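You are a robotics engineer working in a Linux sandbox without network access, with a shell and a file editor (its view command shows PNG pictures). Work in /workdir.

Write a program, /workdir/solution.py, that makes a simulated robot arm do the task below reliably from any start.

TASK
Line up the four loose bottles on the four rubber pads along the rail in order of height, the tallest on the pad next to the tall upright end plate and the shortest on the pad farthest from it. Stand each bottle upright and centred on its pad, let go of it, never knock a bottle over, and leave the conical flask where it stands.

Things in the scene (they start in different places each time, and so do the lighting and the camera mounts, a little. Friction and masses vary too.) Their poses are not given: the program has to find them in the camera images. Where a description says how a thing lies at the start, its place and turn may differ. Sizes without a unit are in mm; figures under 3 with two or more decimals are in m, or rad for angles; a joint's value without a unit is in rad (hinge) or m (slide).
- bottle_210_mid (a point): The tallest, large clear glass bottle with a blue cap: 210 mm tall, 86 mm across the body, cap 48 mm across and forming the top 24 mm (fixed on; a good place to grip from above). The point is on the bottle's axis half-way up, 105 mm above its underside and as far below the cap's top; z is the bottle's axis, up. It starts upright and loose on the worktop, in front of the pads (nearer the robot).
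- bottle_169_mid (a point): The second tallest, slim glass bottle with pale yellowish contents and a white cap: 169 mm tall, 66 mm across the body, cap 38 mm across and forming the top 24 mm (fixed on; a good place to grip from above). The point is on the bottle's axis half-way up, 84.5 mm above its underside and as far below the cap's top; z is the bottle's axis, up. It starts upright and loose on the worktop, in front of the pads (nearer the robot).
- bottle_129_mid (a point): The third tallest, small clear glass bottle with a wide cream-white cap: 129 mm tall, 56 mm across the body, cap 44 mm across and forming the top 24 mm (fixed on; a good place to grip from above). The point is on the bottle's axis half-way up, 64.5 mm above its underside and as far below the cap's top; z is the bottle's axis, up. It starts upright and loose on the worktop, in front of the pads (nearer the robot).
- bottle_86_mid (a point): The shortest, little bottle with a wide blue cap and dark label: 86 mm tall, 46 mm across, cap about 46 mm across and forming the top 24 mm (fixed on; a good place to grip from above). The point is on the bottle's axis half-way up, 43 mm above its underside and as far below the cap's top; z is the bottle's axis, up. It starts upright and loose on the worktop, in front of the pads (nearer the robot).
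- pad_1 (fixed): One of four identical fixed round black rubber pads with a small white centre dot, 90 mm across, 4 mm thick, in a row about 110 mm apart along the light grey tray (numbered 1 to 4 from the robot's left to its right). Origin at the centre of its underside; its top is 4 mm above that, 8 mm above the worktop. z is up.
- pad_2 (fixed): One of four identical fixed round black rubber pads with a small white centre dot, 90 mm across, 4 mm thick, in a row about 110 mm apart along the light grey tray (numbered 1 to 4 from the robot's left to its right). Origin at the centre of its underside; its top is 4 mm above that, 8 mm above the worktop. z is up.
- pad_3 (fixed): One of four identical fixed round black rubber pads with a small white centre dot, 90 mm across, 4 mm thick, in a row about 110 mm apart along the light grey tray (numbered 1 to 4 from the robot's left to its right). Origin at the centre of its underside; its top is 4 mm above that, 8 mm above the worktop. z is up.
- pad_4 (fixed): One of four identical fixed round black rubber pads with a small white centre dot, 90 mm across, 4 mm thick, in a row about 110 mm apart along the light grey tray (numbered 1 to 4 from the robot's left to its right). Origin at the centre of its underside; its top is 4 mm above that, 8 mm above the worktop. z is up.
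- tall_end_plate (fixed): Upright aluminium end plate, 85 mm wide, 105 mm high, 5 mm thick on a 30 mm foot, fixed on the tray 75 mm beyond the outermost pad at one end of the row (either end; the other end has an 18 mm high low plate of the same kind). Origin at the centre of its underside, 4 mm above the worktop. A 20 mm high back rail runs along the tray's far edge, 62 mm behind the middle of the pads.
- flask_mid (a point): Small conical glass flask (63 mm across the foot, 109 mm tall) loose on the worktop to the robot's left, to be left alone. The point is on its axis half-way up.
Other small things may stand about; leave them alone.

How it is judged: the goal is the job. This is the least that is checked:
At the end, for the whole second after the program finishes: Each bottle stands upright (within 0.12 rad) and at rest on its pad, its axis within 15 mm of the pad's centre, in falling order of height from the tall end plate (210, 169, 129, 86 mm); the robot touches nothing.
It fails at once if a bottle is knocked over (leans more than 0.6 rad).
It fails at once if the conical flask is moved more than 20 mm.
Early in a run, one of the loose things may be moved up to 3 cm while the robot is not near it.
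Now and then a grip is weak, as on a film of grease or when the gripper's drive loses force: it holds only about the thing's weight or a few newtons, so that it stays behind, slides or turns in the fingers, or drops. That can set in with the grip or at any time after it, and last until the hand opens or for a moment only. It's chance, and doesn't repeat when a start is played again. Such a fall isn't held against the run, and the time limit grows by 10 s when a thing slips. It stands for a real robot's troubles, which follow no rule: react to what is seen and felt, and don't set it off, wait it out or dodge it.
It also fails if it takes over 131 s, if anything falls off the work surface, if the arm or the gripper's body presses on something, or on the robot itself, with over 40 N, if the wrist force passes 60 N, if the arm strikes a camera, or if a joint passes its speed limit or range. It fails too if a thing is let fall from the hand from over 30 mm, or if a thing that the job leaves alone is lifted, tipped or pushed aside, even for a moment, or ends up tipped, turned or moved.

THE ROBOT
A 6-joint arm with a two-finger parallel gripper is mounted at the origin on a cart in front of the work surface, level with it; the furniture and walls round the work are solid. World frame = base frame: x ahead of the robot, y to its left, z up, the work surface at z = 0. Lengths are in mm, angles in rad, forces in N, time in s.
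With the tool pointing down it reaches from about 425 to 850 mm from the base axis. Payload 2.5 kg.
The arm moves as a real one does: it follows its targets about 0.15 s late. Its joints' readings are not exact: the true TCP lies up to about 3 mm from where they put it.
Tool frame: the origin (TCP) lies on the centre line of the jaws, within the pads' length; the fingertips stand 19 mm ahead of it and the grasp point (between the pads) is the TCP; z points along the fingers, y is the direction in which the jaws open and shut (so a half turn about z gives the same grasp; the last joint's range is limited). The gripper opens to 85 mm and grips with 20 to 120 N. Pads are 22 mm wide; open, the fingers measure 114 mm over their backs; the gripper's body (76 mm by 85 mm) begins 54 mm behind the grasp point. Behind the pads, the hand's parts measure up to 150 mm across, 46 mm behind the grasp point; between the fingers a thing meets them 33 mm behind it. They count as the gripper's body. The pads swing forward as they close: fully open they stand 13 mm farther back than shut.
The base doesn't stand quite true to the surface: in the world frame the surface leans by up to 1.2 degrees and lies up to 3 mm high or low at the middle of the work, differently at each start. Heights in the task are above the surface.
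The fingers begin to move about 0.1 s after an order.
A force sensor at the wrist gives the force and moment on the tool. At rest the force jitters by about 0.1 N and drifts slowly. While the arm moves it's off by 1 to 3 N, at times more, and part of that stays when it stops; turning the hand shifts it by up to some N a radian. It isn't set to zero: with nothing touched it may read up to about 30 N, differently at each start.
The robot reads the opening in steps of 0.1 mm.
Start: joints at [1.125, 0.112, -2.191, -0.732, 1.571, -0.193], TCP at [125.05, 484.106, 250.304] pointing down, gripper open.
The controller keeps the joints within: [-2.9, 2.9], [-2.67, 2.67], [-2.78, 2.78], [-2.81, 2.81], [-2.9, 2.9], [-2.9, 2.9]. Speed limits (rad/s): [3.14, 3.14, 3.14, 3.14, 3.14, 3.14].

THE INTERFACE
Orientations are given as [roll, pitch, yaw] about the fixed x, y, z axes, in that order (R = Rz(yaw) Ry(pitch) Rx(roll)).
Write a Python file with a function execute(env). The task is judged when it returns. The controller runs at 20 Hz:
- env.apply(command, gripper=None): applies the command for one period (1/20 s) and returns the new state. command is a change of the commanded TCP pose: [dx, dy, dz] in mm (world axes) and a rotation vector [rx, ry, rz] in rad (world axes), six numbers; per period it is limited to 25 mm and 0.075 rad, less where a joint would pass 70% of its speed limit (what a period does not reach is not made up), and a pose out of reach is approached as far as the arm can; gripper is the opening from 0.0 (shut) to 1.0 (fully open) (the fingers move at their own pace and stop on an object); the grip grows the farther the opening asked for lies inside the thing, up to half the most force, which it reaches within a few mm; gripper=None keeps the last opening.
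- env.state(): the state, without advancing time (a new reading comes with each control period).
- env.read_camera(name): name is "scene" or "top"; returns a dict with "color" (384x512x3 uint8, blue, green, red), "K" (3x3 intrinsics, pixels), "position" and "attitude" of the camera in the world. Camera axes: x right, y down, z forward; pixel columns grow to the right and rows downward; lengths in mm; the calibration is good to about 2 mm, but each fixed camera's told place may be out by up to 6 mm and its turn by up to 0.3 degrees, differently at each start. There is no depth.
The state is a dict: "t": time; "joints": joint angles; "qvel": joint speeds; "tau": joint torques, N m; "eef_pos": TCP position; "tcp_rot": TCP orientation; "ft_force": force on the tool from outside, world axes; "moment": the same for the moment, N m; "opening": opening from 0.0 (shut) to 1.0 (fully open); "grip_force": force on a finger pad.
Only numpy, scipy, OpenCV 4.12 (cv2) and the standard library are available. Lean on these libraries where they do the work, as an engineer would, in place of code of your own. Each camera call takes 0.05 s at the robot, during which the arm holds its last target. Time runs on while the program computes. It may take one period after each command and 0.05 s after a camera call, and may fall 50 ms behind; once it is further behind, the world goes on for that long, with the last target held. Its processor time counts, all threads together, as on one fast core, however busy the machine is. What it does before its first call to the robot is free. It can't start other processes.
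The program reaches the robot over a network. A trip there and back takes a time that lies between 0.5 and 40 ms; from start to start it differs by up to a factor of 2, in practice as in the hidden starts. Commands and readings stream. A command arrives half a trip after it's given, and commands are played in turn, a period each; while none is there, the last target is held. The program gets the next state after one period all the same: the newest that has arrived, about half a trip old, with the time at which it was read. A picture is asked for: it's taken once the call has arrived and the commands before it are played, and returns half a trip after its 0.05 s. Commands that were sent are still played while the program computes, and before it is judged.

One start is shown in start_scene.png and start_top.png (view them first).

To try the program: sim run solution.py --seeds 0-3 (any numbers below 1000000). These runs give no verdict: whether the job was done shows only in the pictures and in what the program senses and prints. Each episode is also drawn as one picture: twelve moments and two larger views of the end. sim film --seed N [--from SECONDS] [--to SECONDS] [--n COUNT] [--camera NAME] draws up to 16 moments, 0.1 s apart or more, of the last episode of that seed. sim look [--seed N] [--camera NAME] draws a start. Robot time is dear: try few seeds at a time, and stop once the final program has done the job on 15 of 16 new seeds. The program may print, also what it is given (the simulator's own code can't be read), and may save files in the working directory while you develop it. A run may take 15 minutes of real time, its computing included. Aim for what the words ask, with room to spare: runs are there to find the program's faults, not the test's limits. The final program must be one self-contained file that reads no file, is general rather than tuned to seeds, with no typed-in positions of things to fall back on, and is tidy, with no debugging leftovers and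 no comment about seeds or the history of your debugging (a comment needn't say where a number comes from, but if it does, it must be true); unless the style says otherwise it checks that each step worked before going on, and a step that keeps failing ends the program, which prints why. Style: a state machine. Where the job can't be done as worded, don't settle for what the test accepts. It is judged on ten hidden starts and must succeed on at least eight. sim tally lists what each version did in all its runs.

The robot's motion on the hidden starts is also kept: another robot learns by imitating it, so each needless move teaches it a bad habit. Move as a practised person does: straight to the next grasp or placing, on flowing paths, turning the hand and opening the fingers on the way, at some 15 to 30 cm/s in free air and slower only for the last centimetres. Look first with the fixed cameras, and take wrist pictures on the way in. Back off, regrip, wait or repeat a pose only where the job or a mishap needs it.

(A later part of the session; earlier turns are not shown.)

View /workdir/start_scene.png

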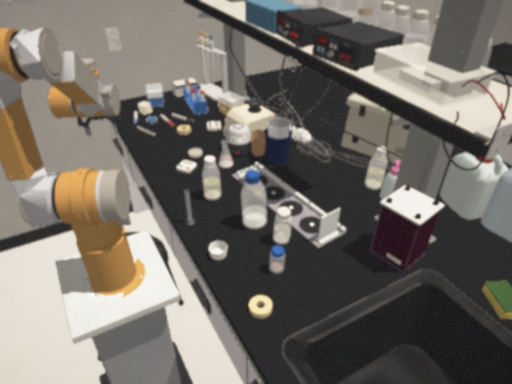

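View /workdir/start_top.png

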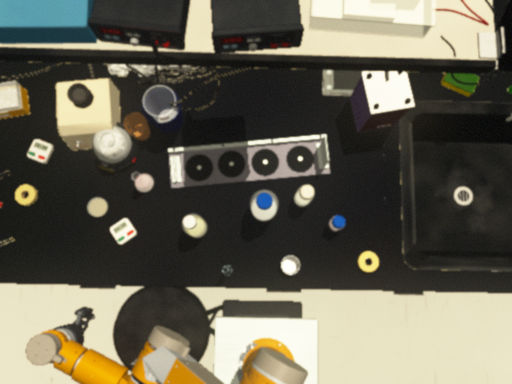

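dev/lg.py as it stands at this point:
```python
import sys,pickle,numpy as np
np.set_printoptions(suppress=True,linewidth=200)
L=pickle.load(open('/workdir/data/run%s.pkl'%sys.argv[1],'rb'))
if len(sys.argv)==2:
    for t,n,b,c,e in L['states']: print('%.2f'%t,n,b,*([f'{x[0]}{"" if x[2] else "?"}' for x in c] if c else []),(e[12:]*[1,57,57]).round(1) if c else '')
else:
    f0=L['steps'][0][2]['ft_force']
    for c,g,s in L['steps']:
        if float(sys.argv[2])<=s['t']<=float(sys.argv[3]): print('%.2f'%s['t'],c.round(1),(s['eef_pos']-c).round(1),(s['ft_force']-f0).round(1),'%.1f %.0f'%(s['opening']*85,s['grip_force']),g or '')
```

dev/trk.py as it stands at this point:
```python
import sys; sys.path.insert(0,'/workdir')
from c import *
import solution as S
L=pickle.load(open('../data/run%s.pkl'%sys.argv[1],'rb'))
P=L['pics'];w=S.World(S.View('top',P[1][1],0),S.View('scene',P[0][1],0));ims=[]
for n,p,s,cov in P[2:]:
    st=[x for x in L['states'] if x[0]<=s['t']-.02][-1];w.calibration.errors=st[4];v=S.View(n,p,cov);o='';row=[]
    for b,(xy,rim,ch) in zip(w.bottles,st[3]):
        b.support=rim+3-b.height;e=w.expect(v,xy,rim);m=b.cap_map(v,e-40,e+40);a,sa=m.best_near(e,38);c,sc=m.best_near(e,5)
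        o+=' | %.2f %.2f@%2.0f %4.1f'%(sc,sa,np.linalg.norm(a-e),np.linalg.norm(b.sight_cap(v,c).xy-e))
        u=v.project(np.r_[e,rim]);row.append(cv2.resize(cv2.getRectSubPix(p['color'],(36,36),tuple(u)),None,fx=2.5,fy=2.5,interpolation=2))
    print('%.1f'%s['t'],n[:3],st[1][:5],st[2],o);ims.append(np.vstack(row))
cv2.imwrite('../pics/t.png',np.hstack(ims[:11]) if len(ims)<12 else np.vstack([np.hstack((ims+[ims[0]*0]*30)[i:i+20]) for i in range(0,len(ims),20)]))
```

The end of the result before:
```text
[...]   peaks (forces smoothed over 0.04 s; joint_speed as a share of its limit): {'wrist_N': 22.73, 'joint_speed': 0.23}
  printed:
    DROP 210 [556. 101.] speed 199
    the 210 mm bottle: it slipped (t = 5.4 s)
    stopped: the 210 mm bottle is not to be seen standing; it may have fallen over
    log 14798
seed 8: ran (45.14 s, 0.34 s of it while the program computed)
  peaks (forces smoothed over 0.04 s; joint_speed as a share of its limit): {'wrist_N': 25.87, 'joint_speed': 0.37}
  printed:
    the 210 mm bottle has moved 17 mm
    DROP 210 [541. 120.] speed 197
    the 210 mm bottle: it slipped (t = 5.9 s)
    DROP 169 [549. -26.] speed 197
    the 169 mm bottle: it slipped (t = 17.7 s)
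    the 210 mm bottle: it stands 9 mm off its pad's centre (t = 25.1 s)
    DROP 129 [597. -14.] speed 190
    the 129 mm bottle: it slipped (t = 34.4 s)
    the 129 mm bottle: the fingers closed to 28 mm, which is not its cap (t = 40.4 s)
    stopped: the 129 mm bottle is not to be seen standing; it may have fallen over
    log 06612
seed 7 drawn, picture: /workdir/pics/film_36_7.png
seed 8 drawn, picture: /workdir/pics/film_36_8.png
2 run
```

```bash
cd /workdir/dev; python3 lg.py 14798 5.0 6.3; python3 lg.py 06612 | cut -c1-130; python3 lg.py 06612 34 35.3; python3 lg.py 06612 38.6 40.7; python3 trk.py 06612 | tail -16; cd ..; sim film --seed 7 --from 5.0 --to 6.5 --n 16 --camera scene;python3 - <<'E'
import cv2,numpy as np,glob
a=cv2.imread(glob.glob('pics/part_8_7.png')[0])
t=[cv2.resize(a[r*225+55:r*225+150,c*300+100:c*300+190],None,fx=2.6,fy=2.6,interpolation=2) for r in range(4) for c in range(4)]
cv2.imwrite('pics/t2.png',(255*(np.vstack([np.hstack(t[:8]),np.hstack(t[8:])])/255.)**.7).astype('u1'))
E
```

View /workdir/pics/film_36_8.png

View /workdir/pics/t2.png

```text
5.03 [534.9  80.2 230.4] [-22.9 -21.9  -0.6] [-0.3  0.3 -4.1] 45.5 60 
5.08 [541.8  87.3 229.9] [-23.  -21.9  -0.5] [-0.5  0.9 -4. ] 45.5 60 
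5.13 [548.8  94.4 229.4] [-23.  -21.9  -0.6] [-0.5 -0.8 -4.9] 45.5 60 
5.18 [555.8 101.5 228.9] [-23.1 -21.9  -0.6] [ 0.7 -1.6 -4.6] 45.5 60 0.5818597602975617
5.23 [562.7 108.5 228.3] [-23.1 -21.9  -0.6] [ 0.3  0.1 -4.2] 45.5 60 
5.28 [569.7 115.6 227.6] [-23.1 -21.9  -0.6] [-1.2 -1.2 -1.8] 48.6 0 
5.33 [574.9 120.9 227.1] [-20.5 -20.1   0.5] [-0.8 -0.5  0.1] 49.4 0 0.3764705882352941
5.38 [578.3 124.4 226.8] [-16.6 -16.    0.9] [ 0.8  2.5 -0.3] 49.4 0 
5.43 [579.9 126.  226.7] [-12.1 -11.8   0.2] [-4.9 -3.3 10.6] 46.0 11 
5.48 [579.9 126.  224.7] [-6.6 -6.   3. ] [-7.2  0.1 14.6] 43.6 60 
5.53 [579.9 126.  227.2] [-3.2 -1.6  0.3] [-9.6  2.2 18.7] 43.6 60 
5.58 [579.9 126.  227.2] [-1.1  0.8  0.2] [-10.7   2.2  21.1] 43.6 61 1.0
5.63 [579.9 126.  227.2] [-0.4  1.8  0.2] [-10.9   1.4  19.2] 43.5 60 1.0
5.68 [579.9 126.  227.2] [-0.4  1.3 -0.3] [ 0.3 -1.9  1.1] 47.0 0 1.0
5.73 [579.9 126.  227.2] [-0.9  0.6 -1.8] [-0.5 -0.6 -0.6] 54.3 0 1.0
5.78 [579.9 126.  227.2] [-0.9  1.  -1.8] [-0.4  0.1  0.2] 61.5 0 1.0
5.83 [579.9 126.  227.2] [-0.8  0.9 -1.5] [-0.7 -0.8  0. ] 68.6 0 1.0
5.88 [579.9 126.  228.6] [-0.4  0.6 -2.7] [-0.  -0.4  0.2] 75.4 0 
5.93 [579.9 126.  231.6] [-0.4  0.9 -5.5] [-0.3  0.1 -0.1] 81.9 0 
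5.98 [579.9 126.  236.2] [ -0.6   0.7 -10.2] [-0.2 -0.4 -0.1] 84.9 0 
6.03 [579.9 126.  242.6] [ -1.1   0.5 -15.7] [-0.1 -0.3 -1. ] 85.0 0 
6.08 [579.9 126.  250.5] [ -1.2   0.6 -20.6] [-0.2 -0.5 -1.3] 85.0 0 
6.13 [579.2 126.6 257.7] [ -0.3  -0.1 -22.8] [-0.5 -0.3 -0.9] 85.0 0 
6.18 [577.6 128.  263.1] [  1.7  -1.5 -21.4] [-0.2  0.2 -0.9] 85.0 0 
6.23 [575.1 130.  267.1] [  4.4  -3.5 -17.9] [-0.7  1.   0.5] 85.0 0 
6.28 [571.6 132.9 269.9] [  7.6  -6.2 -13.5] [-0.3 -0.9  1.3] 85.0 0 
0.00 survey None 
0.14 choose None [426.2 -31.9] [ 493. -132.] [412.6 172. ] [ 409.2 -285.9] [-0.   0.  -0.4]
0.14 reach 210 [426.2 -31.9] [ 493. -132.] [412.6 172. ] [ 409.2 -285.9] [-0.   0.  -0.4]
3.83 grip 210 [441.1 -27.5] [ 491.1 -129.6] [410.7 174.3] [ 407.3 -283.5] [-0.3  0.  -0.3]
4.38 carry 210 [441.  -27.4] [ 491.  -129.6] [410.  174.5] [ 407.2 -283.4] [-0.3  0.  -0.3]
5.93 set_down 210 [441.  -27.4] [ 491.  -129.6] [410.  174.5] [ 407.2 -283.4] [-0.3  0.  -0.3]
6.03 let_go 210 [441.  -27.4] [ 491.  -129.6] [410.  174.5] [ 407.2 -283.4] [-0.3  0.  -0.3]
6.33 stand_back 210 [558.  145.2]? [ 491.  -129.6] [410.  174.5] [ 407.2 -283.4] [-0.3  0.  -0.3]
8.33 choose 210 [515.5 111.6] [ 490.7 -129.9] [409.8 173.9] [ 407.5 -283.8] [ 0.7 -0.  -0.2]
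8.33 reach 210 [515.5 111.6] [ 490.7 -129.9] [409.8 173.9] [ 407.5 -283.8] [ 0.7 -0.  -0.2]
10.51 grip 210 [515.5 111.6] [ 490.7 -129.9] [409.8 173.9] [ 407.5 -283.8] [ 0.7 -0.  -0.2]
11.07 carry 210 [515.5 111.6] [ 490.8 -129.9] [409.8 173.9] [ 407.  -283.7] [ 0.7 -0.  -0.2]
12.92 release 210 [515.5 111.6] [ 490.8 -129.9] [409.8 173.9] [ 407.  -283.7] [ 0.7 -0.  -0.2]
13.22 choose 210 [588.9 187.8]? [ 490.4 -129.8] [409.4 174. ] [ 407.3 -283.5] [ 0.6 -0.  -0.2]
13.22 reach 169 [588.9 187.8]? [ 490.4 -129.8] [409.4 174. ] [ 407.3 -283.5] [ 0.6 -0.  -0.2]
15.86 grip 169 [588.9 187.8]? [ 490.4 -129.8] [409.4 174. ] [ 407.3 -283.5] [ 0.6 -0.  -0.2]
16.48 carry 169 [594.5 191.2] [ 490.7 -129.7] [409.5 174.1] [ 407.9 -283.5] [ 0.6 -0.  -0.2]
17.73 set_down 169 [594.5 191.2] [ 490.7 -129.7] [409.5 174.1] [ 407.9 -283.5] [ 0.6 -0.  -0.2]
17.82 let_go 169 [594.5 191.2] [ 490.7 -129.7] [409.5 174.1] [ 407.9 -283.5] [ 0.6 -0.  -0.2]
18.18 stand_back 169 [594.5 191.2] [564.6  -0.5]? [409.5 174.1] [ 407.9 -283.5] [ 0.6 -0.  -0.2]
20.12 choose 169 [594.6 191.3] [549.5 -25.5] [409.6 174.2] [ 408.  -283.7] [ 0.2 -0.  -0.1]
20.12 reach 169 [594.6 191.3] [549.5 -25.5] [409.6 174.2] [ 408.  -283.7] [ 0.2 -0.  -0.1]
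22.30 grip 169 [594.6 191.3] [549.5 -25.5] [409.6 174.2] [ 408.  -283.7] [ 0.2 -0.  -0.1]
22.90 carry 169 [595.  191.8] [549.6 -25.4] [409.8 174.2] [ 408.2 -283.6] [ 0.2 -0.1 -0.1]
24.85 release 169 [595.  191.8] [549.6 -25.4] [409.8 174.2] [ 408.2 -283.6] [ 0.2 -0.1 -0.1]
25.15 choose 169 [594.9 191.5] [611.9  79.9]? [409.8 174.8] [ 408.4 -283.6] [ 0.2 -0.1 -0.1]
25.15 reach 210 [594.9 191.5] [611.9  79.9]? [409.8 174.8] [ 408.4 -283.6] [ 0.2 -0.1 -0.1]
27.08 grip 210 [594.9 191.5] [611.9  79.9]? [409.8 174.8] [ 408.4 -283.6] [ 0.2 -0.1 -0.1]
27.65 carry 210 [594.7 191.6] [611.   77.9] [409.7 174.8] [ 408.  -283.5] [ 0.2 -0.1 -0.1]
29.00 release 210 [594.7 191.6] [611.   77.9] [409.7 174.8] [ 408.  -283.5] [ 0.2 -0.1 -0.1]
29.30 choose 210 [588.6 188.3]? [611.1  78. ] [409.6 174.7] [ 408.3 -283.1] [ 0.2 -0.1 -0.1]
29.30 reach 129 [588.6 188.3]? [611.1  78. ] [409.6 174.7] [ 408.3 -283.1] [ 0.2 -0.1 -0.1]
31.77 grip 129 [588.6 188.3]? [611.1  78. ] [409.6 174.7] [ 408.3 -283.1] [ 0.2 -0.1 -0.1]
32.38 carry 129 [589.3 188.2] [610.9  78.1] [409.7 174.8] [ 408.  -283.5] [ 0.2 -0.1 -0.1]
34.42 set_down 129 [589.3 188.2] [610.9  78.1] [409.7 174.8] [ 408.  -283.5] [ 0.2 -0.1 -0.1]
34.58 let_go 129 [589.3 188.2] [610.9  78.1] [409.7 174.8] [ 408.  -283.5] [ 0.2 -0.1 -0.1]
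34.88 stand_back 129 [589.3 188.2] [610.9  78.1] [615.2 -20.3]? [ 408.  -283.5] [ 0.2 -0.1 -0.1]
37.12 choose 129 [589.5 187.8] [610.9  78.1] [462.3 -24.3] [ 407.9 -283.6] [ 0.2 -0.1 -0.1]
37.12 reach 129 [589.5 187.8] [610.9  78.1] [462.3 -24.3] [ 407.9 -283.6] [ 0.2 -0.1 -0.1]
39.21 grip 129 [589.5 187.8] [610.9  78.1] [462.3 -24.3] [ 407.9 -283.6] [ 0.2 -0.1 -0.1]
40.38 let_go 129 [589.7 188.2] [611.   78.1] [462.4 -24.3] [ 407.9 -283.6] [ 0.2 -0.1 -0.1]
40.73 stand_back 129 [589.7 188.2] [611.   78.1] [462.4 -24.3]? [ 407.9 -283.6] [ 0.2 -0.1 -0.1]
34.02 [568.8  -4.9 143.2] [-32.6  11.5  -0.7] [-0.2 -0.8 -0.6] 42.7 56 
34.08 [578.3  -8.  142.9] [-32.8  11.1  -1. ] [-0.4 -0.1 -1.4] 42.7 56 
34.12 [587.8 -11.1 142.6] [-33.   10.8  -1.2] [ 1.  -1.  -1.3] 42.7 56 
34.17 [596.8 -14.1 142.3] [-32.7  10.5  -1.4] [-0.5  0.2 -1.5] 42.7 56 0.5494007439041191
34.23 [604.3 -16.5 142.1] [-30.7   9.7  -1.7] [-0.2 -0.2 -2.3] 42.7 56 
34.27 [610.4 -18.5 141.9] [-27.6   8.6  -2. ] [ 0.2  0.3 -2.3] 45.1 5 
34.33 [614.3 -19.8 141.8] [-22.6   6.9  -2.1] [ 0.8 -0.7 -0.5] 46.6 0 0.32941176470588235
34.38 [616.7 -20.6 141.8] [-17.2   5.1  -2. ] [ 0.6 -0.9 -1. ] 46.6 0 
34.42 [617.7 -20.9 141.7] [-12.2   3.4  -2.3] [ 2.3 -0.1  0.3] 44.3 2 
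34.48 [617.7 -20.9 139.7] [-7.4  1.9  0.2] [ 0.1 -0.2  3.3] 41.1 59 
34.52 [617.7 -20.9 137.7] [-4.6  1.1  2. ] [-4.   0.7  6.8] 41.1 60 
34.58 [617.7 -20.9 139.2] [-2.5  0.6  0.4] [-4.6  0.9 10.5] 41.1 61 
34.62 [617.7 -20.9 139.2] [-1.5  0.4  0.2] [-10.8   2.3  21.3] 41.1 66 1.0
34.67 [617.7 -20.9 139.2] [-1.   0.5  0.1] [-12.7   3.   24.1] 41.1 67 1.0
34.73 [617.7 -20.9 139.2] [-0.7  0.3 -0.2] [ 0.3 -0.5  6.2] 43.5 3 1.0
34.77 [617.7 -20.9 139.2] [-2.2  0.1 -2.6] [-1.5  0.1 -0.8] 50.6 0 1.0
34.83 [617.7 -20.9 139.2] [-2.   0.3 -2.9] [-0.1  0.7 -0.3] 57.8 0 1.0
34.88 [617.7 -20.9 139.2] [-1.5  0.2 -2.1] [-0.4  0.1  0.8] 65.0 0 1.0
34.92 [617.7 -20.9 140.6] [-1.5  0.1 -3.7] [ 0.1 -0.2 -0.4] 72.0 0 
34.98 [617.7 -20.9 143.7] [-1.5  0.1 -6.8] [-0.3  0.1 -0.4] 78.7 0 
35.02 [617.7 -20.9 148.5] [ -1.2   0.1 -11.1] [ 0.3  0.  -0.2] 84.3 0 
35.08 [617.7 -20.9 155. ] [ -1.3  -0.  -16.5] [-0.1 -0.3 -1. ] 85.0 0 
35.12 [617.7 -20.9 163.3] [ -1.5   0.1 -22. ] [-0.   0.1 -2.1] 85.0 0 
35.17 [617.7 -20.9 173.3] [ -1.3   0.1 -27.2] [-1.2  0.  -1.5] 85.0 0 
35.23 [617.7 -20.9 184.6] [ -1.   -0.1 -31.8] [-0.2  0.4 -0.3] 85.0 0 
35.27 [617.7 -20.9 194.5] [ -0.8  -0.  -33.6] [-1.1  0.2 -0. ] 85.0 0 
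38.61 [462.3 -24.3 152.9] [-0.3  5.1 18.7] [0.  0.1 0.9] 85.0 0 
38.66 [462.3 -24.3 148.7] [ 0.6  2.1 17.7] [ 0.6 -0.1  1. ] 85.0 0 
38.71 [462.3 -24.3 145. ] [ 0.6  0.5 15.5] [-0.4 -1.3 -0.6] 85.0 0 
38.76 [462.3 -24.3 141.7] [ 0.5 -0.2 13.4] [ 0.3 -0.3 -0.4] 85.0 0 
38.81 [462.3 -24.3 138.9] [ 0.5 -0.5 11.7] [ 0.2 -0.3 -0. ] 85.0 0 
38.86 [462.3 -24.3 136.4] [ 0.6 -0.6 10.2] [ 0.7 -0.7  0. ] 85.0 0 
38.91 [462.3 -24.3 134.1] [ 0.6 -0.7  9.1] [ 0.1 -0.9 -0. ] 85.0 0 
38.96 [462.3 -24.3 131.9] [ 0.7 -0.7  8.4] [ 0.1 -0.1  0.7] 85.0 0 
39.01 [462.3 -24.3 129.7] [ 0.7 -0.7  8. ] [-0.2 -0.6  0.1] 85.0 0 
39.06 [462.3 -24.3 127.5] [ 0.7 -0.7  7.8] [-0.   0.1  0.6] 85.0 0 
39.11 [462.3 -24.3 125.3] [ 0.6 -0.7  7.7] [ 0.5 -0.   0.2] 85.0 0 
39.16 [462.3 -24.3 123.2] [ 0.6 -0.6  7.6] [-0.   0.4  0.2] 85.0 0 
39.21 [462.3 -24.3 121.3] [ 0.5 -0.6  7.2] [-0.3 -0.1  0.1] 85.0 0 
39.26 [462.3 -24.3 121.3] [ 0.4 -0.6  4.9] [-0.2 -0.4  0.1] 85.0 0 0.32941176470588235
39.31 [462.3 -24.3 121.3] [ 0.3 -0.6  2.7] [ 0.1 -0.4  0. ] 85.0 0 0.32941176470588235
39.36 [462.3 -24.3 121.3] [-0.1 -0.5  0.9] [ 0.1 -0.3 -0.2] 82.6 0 0.32941176470588235
39.41 [462.3 -24.3 121.3] [-0.2 -0.4  0.2] [-0.2 -0.3  0. ] 76.2 0 0.32941176470588235
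39.54 [462.3 -24.3 121.3] [ 0.2 -0.3  0.3] [ 0.1 -0.2  0.1] 57.5 0 
39.59 [462.3 -24.3 121.3] [ 0.2 -0.2  0.3] [-0.  -0.1  0.2] 50.1 0 
39.64 [462.3 -24.3 121.3] [ 0.2 -0.1  0.3] [-0.1 -0.2  0.1] 42.4 0 
39.69 [462.3 -24.3 121.3] [ 0.2 -0.1  0.3] [-0.  -0.1  0.2] 34.7 0 
39.74 [462.3 -24.3 121.3] [ 0.2 -0.1  0.3] [-0.  -0.2  0. ] 28.5 0 
39.79 [462.3 -24.3 121.3] [ 0.2 -0.   0.3] [-0.1 -0.2  0.1] 28.0 0 
39.84 [462.3 -24.3 121.3] [ 0.1 -0.   0.2] [-0.1 -0.1  0.3] 28.0 0 
39.89 [462.3 -24.3 121.3] [0.1 0.  0.1] [-0.2 -0.  -0.1] 28.0 0 
39.94 [462.3 -24.3 121.3] [0.1 0.  0.1] [-0.  -0.1  0.2] 28.0 0 
39.99 [462.3 -24.3 121.3] [0.1 0.  0.1] [-0. -0.  0.] 28.0 0 
40.04 [462.3 -24.3 121.3] [0.1 0.  0. ] [ 0.  -0.1  0. ] 28.0 0 
40.09 [462.3 -24.3 121.3] [0.1 0.  0. ] [-0.  -0.2  0.2] 28.0 0 
40.14 [462.3 -24.3 121.3] [0.1 0.  0.1] [-0.1 -0.2  0.1] 28.0 0 
40.19 [462.3 -24.3 121.3] [0.1 0.  0. ] [ 0.  -0.1  0.1] 28.0 0 
40.24 [462.3 -24.3 121.3] [0.1 0.  0. ] [ 0.1 -0.2  0.1] 28.0 0 
40.29 [462.3 -24.3 121.3] [0.1 0.  0. ] [-0.  -0.1 -0. ] 28.0 0 
40.42 [462.3 -24.3 121.3] [-0.   0.1 -0. ] [-0.  -0.1  0. ] 28.0 0 1.0
40.48 [462.3 -24.3 121.3] [-0.1  0.1 -0.1] [-0.  -0.   0.1] 28.0 0 1.0
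40.52 [462.3 -24.3 121.3] [-0.1  0.  -0. ] [ 0.  -0.2  0.2] 30.5 0 1.0
40.58 [462.3 -24.3 121.3] [-0.1  0.  -0. ] [ 0.  -0.1  0.1] 37.6 0 1.0
40.62 [462.3 -24.3 121.3] [-0.1  0.  -0. ] [-0.1 -0.2  0.1] 44.9 0 1.0
40.67 [462.3 -24.3 121.3] [-0.1  0.  -0. ] [-0.  -0.1  0.1] 52.3 0 1.0
27.4 top grip 210  | -0.00 0.00@53  7.1 | 0.55 0.55@ 0  0.9 | 0.00 -0.00@53  8.8 | 0.90 0.90@ 0  0.4
27.6 sce grip 210  | 0.42 0.47@10  9.6 | 0.81 0.81@ 2  2.1 | 0.81 0.81@ 0  0.7 | 0.80 0.80@ 2  3.6
29.1 sce relea 210  | 0.00 0.48@16 10.9 | 0.81 0.81@ 0  0.1 | 0.81 0.81@ 0  0.5 | 0.80 0.80@ 4  4.5
29.2 top relea 210  | -0.00 0.00@53  7.1 | 0.55 0.55@ 2  1.9 | 0.00 -0.00@53  9.7 | 0.90 0.90@ 0  0.3
30.4 sce reach 129  | 0.67 0.67@ 7  7.9 | 0.81 0.81@ 0  0.2 | 0.82 0.82@ 0  0.4 | 0.80 0.80@ 4  3.8
32.0 top grip 129  | 0.88 0.88@ 0  0.8 | 0.56 0.56@ 2  1.9 | 0.24 0.42@33  7.7 | 0.90 0.90@ 0  0.4
32.4 sce grip 129  | 0.67 0.67@ 7  7.9 | 0.81 0.81@ 0  0.3 | 0.00 -0.00@53  3.8 | 0.80 0.80@ 4  4.4
37.0 sce stand 129  | 0.68 0.68@ 7  6.2 | 0.81 0.81@ 0  0.2 | -0.00 0.40@51 13.7 | 0.80 0.80@ 4  4.3
37.1 top stand 129  | 0.88 0.88@ 0  0.5 | 0.55 0.55@ 2  1.8 | 0.00 0.41@51  8.1 | 0.90 0.90@ 0  0.1
38.0 sce reach 129  | 0.68 0.68@ 7  7.8 | 0.81 0.81@ 0  0.2 | -0.00 0.59@21  7.1 | 0.80 0.80@ 4  4.2
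39.5 top grip 129  | 0.89 0.89@ 0  0.3 | 0.55 0.55@ 2  1.7 | 0.26 0.39@44 11.3 | 0.90 0.90@ 0  0.3
40.4 sce grip 129  | 0.00 0.00@53  7.1 | 0.81 0.81@ 0  0.0 | 0.00 0.45@24  6.9 | 0.80 0.80@ 4  3.9
42.6 sce stand 129  | 0.67 0.67@ 7  7.4 | 0.81 0.81@ 0  0.1 | -0.00 0.58@21  4.9 | 0.79 0.79@ 4  5.1
42.7 top stand 129  | 0.88 0.88@ 0  0.2 | 0.55 0.55@ 2  1.7 | 0.62 0.62@ 4  6.8 | 0.90 0.90@ 0  0.4
43.8 sce stand 129  | 0.67 0.67@ 7  7.9 | 0.81 0.81@ 0  0.1 | -0.00 0.59@21 10.2 | 0.80 0.80@ 4  4.8
43.8 top stand 129  | 0.88 0.88@ 0  0.2 | 0.55 0.55@ 2  1.8 | 0.62 0.62@ 4  6.6 | 0.90 0.90@ 0  0.2
picture: /workdir/pics/part_8_7.png
```

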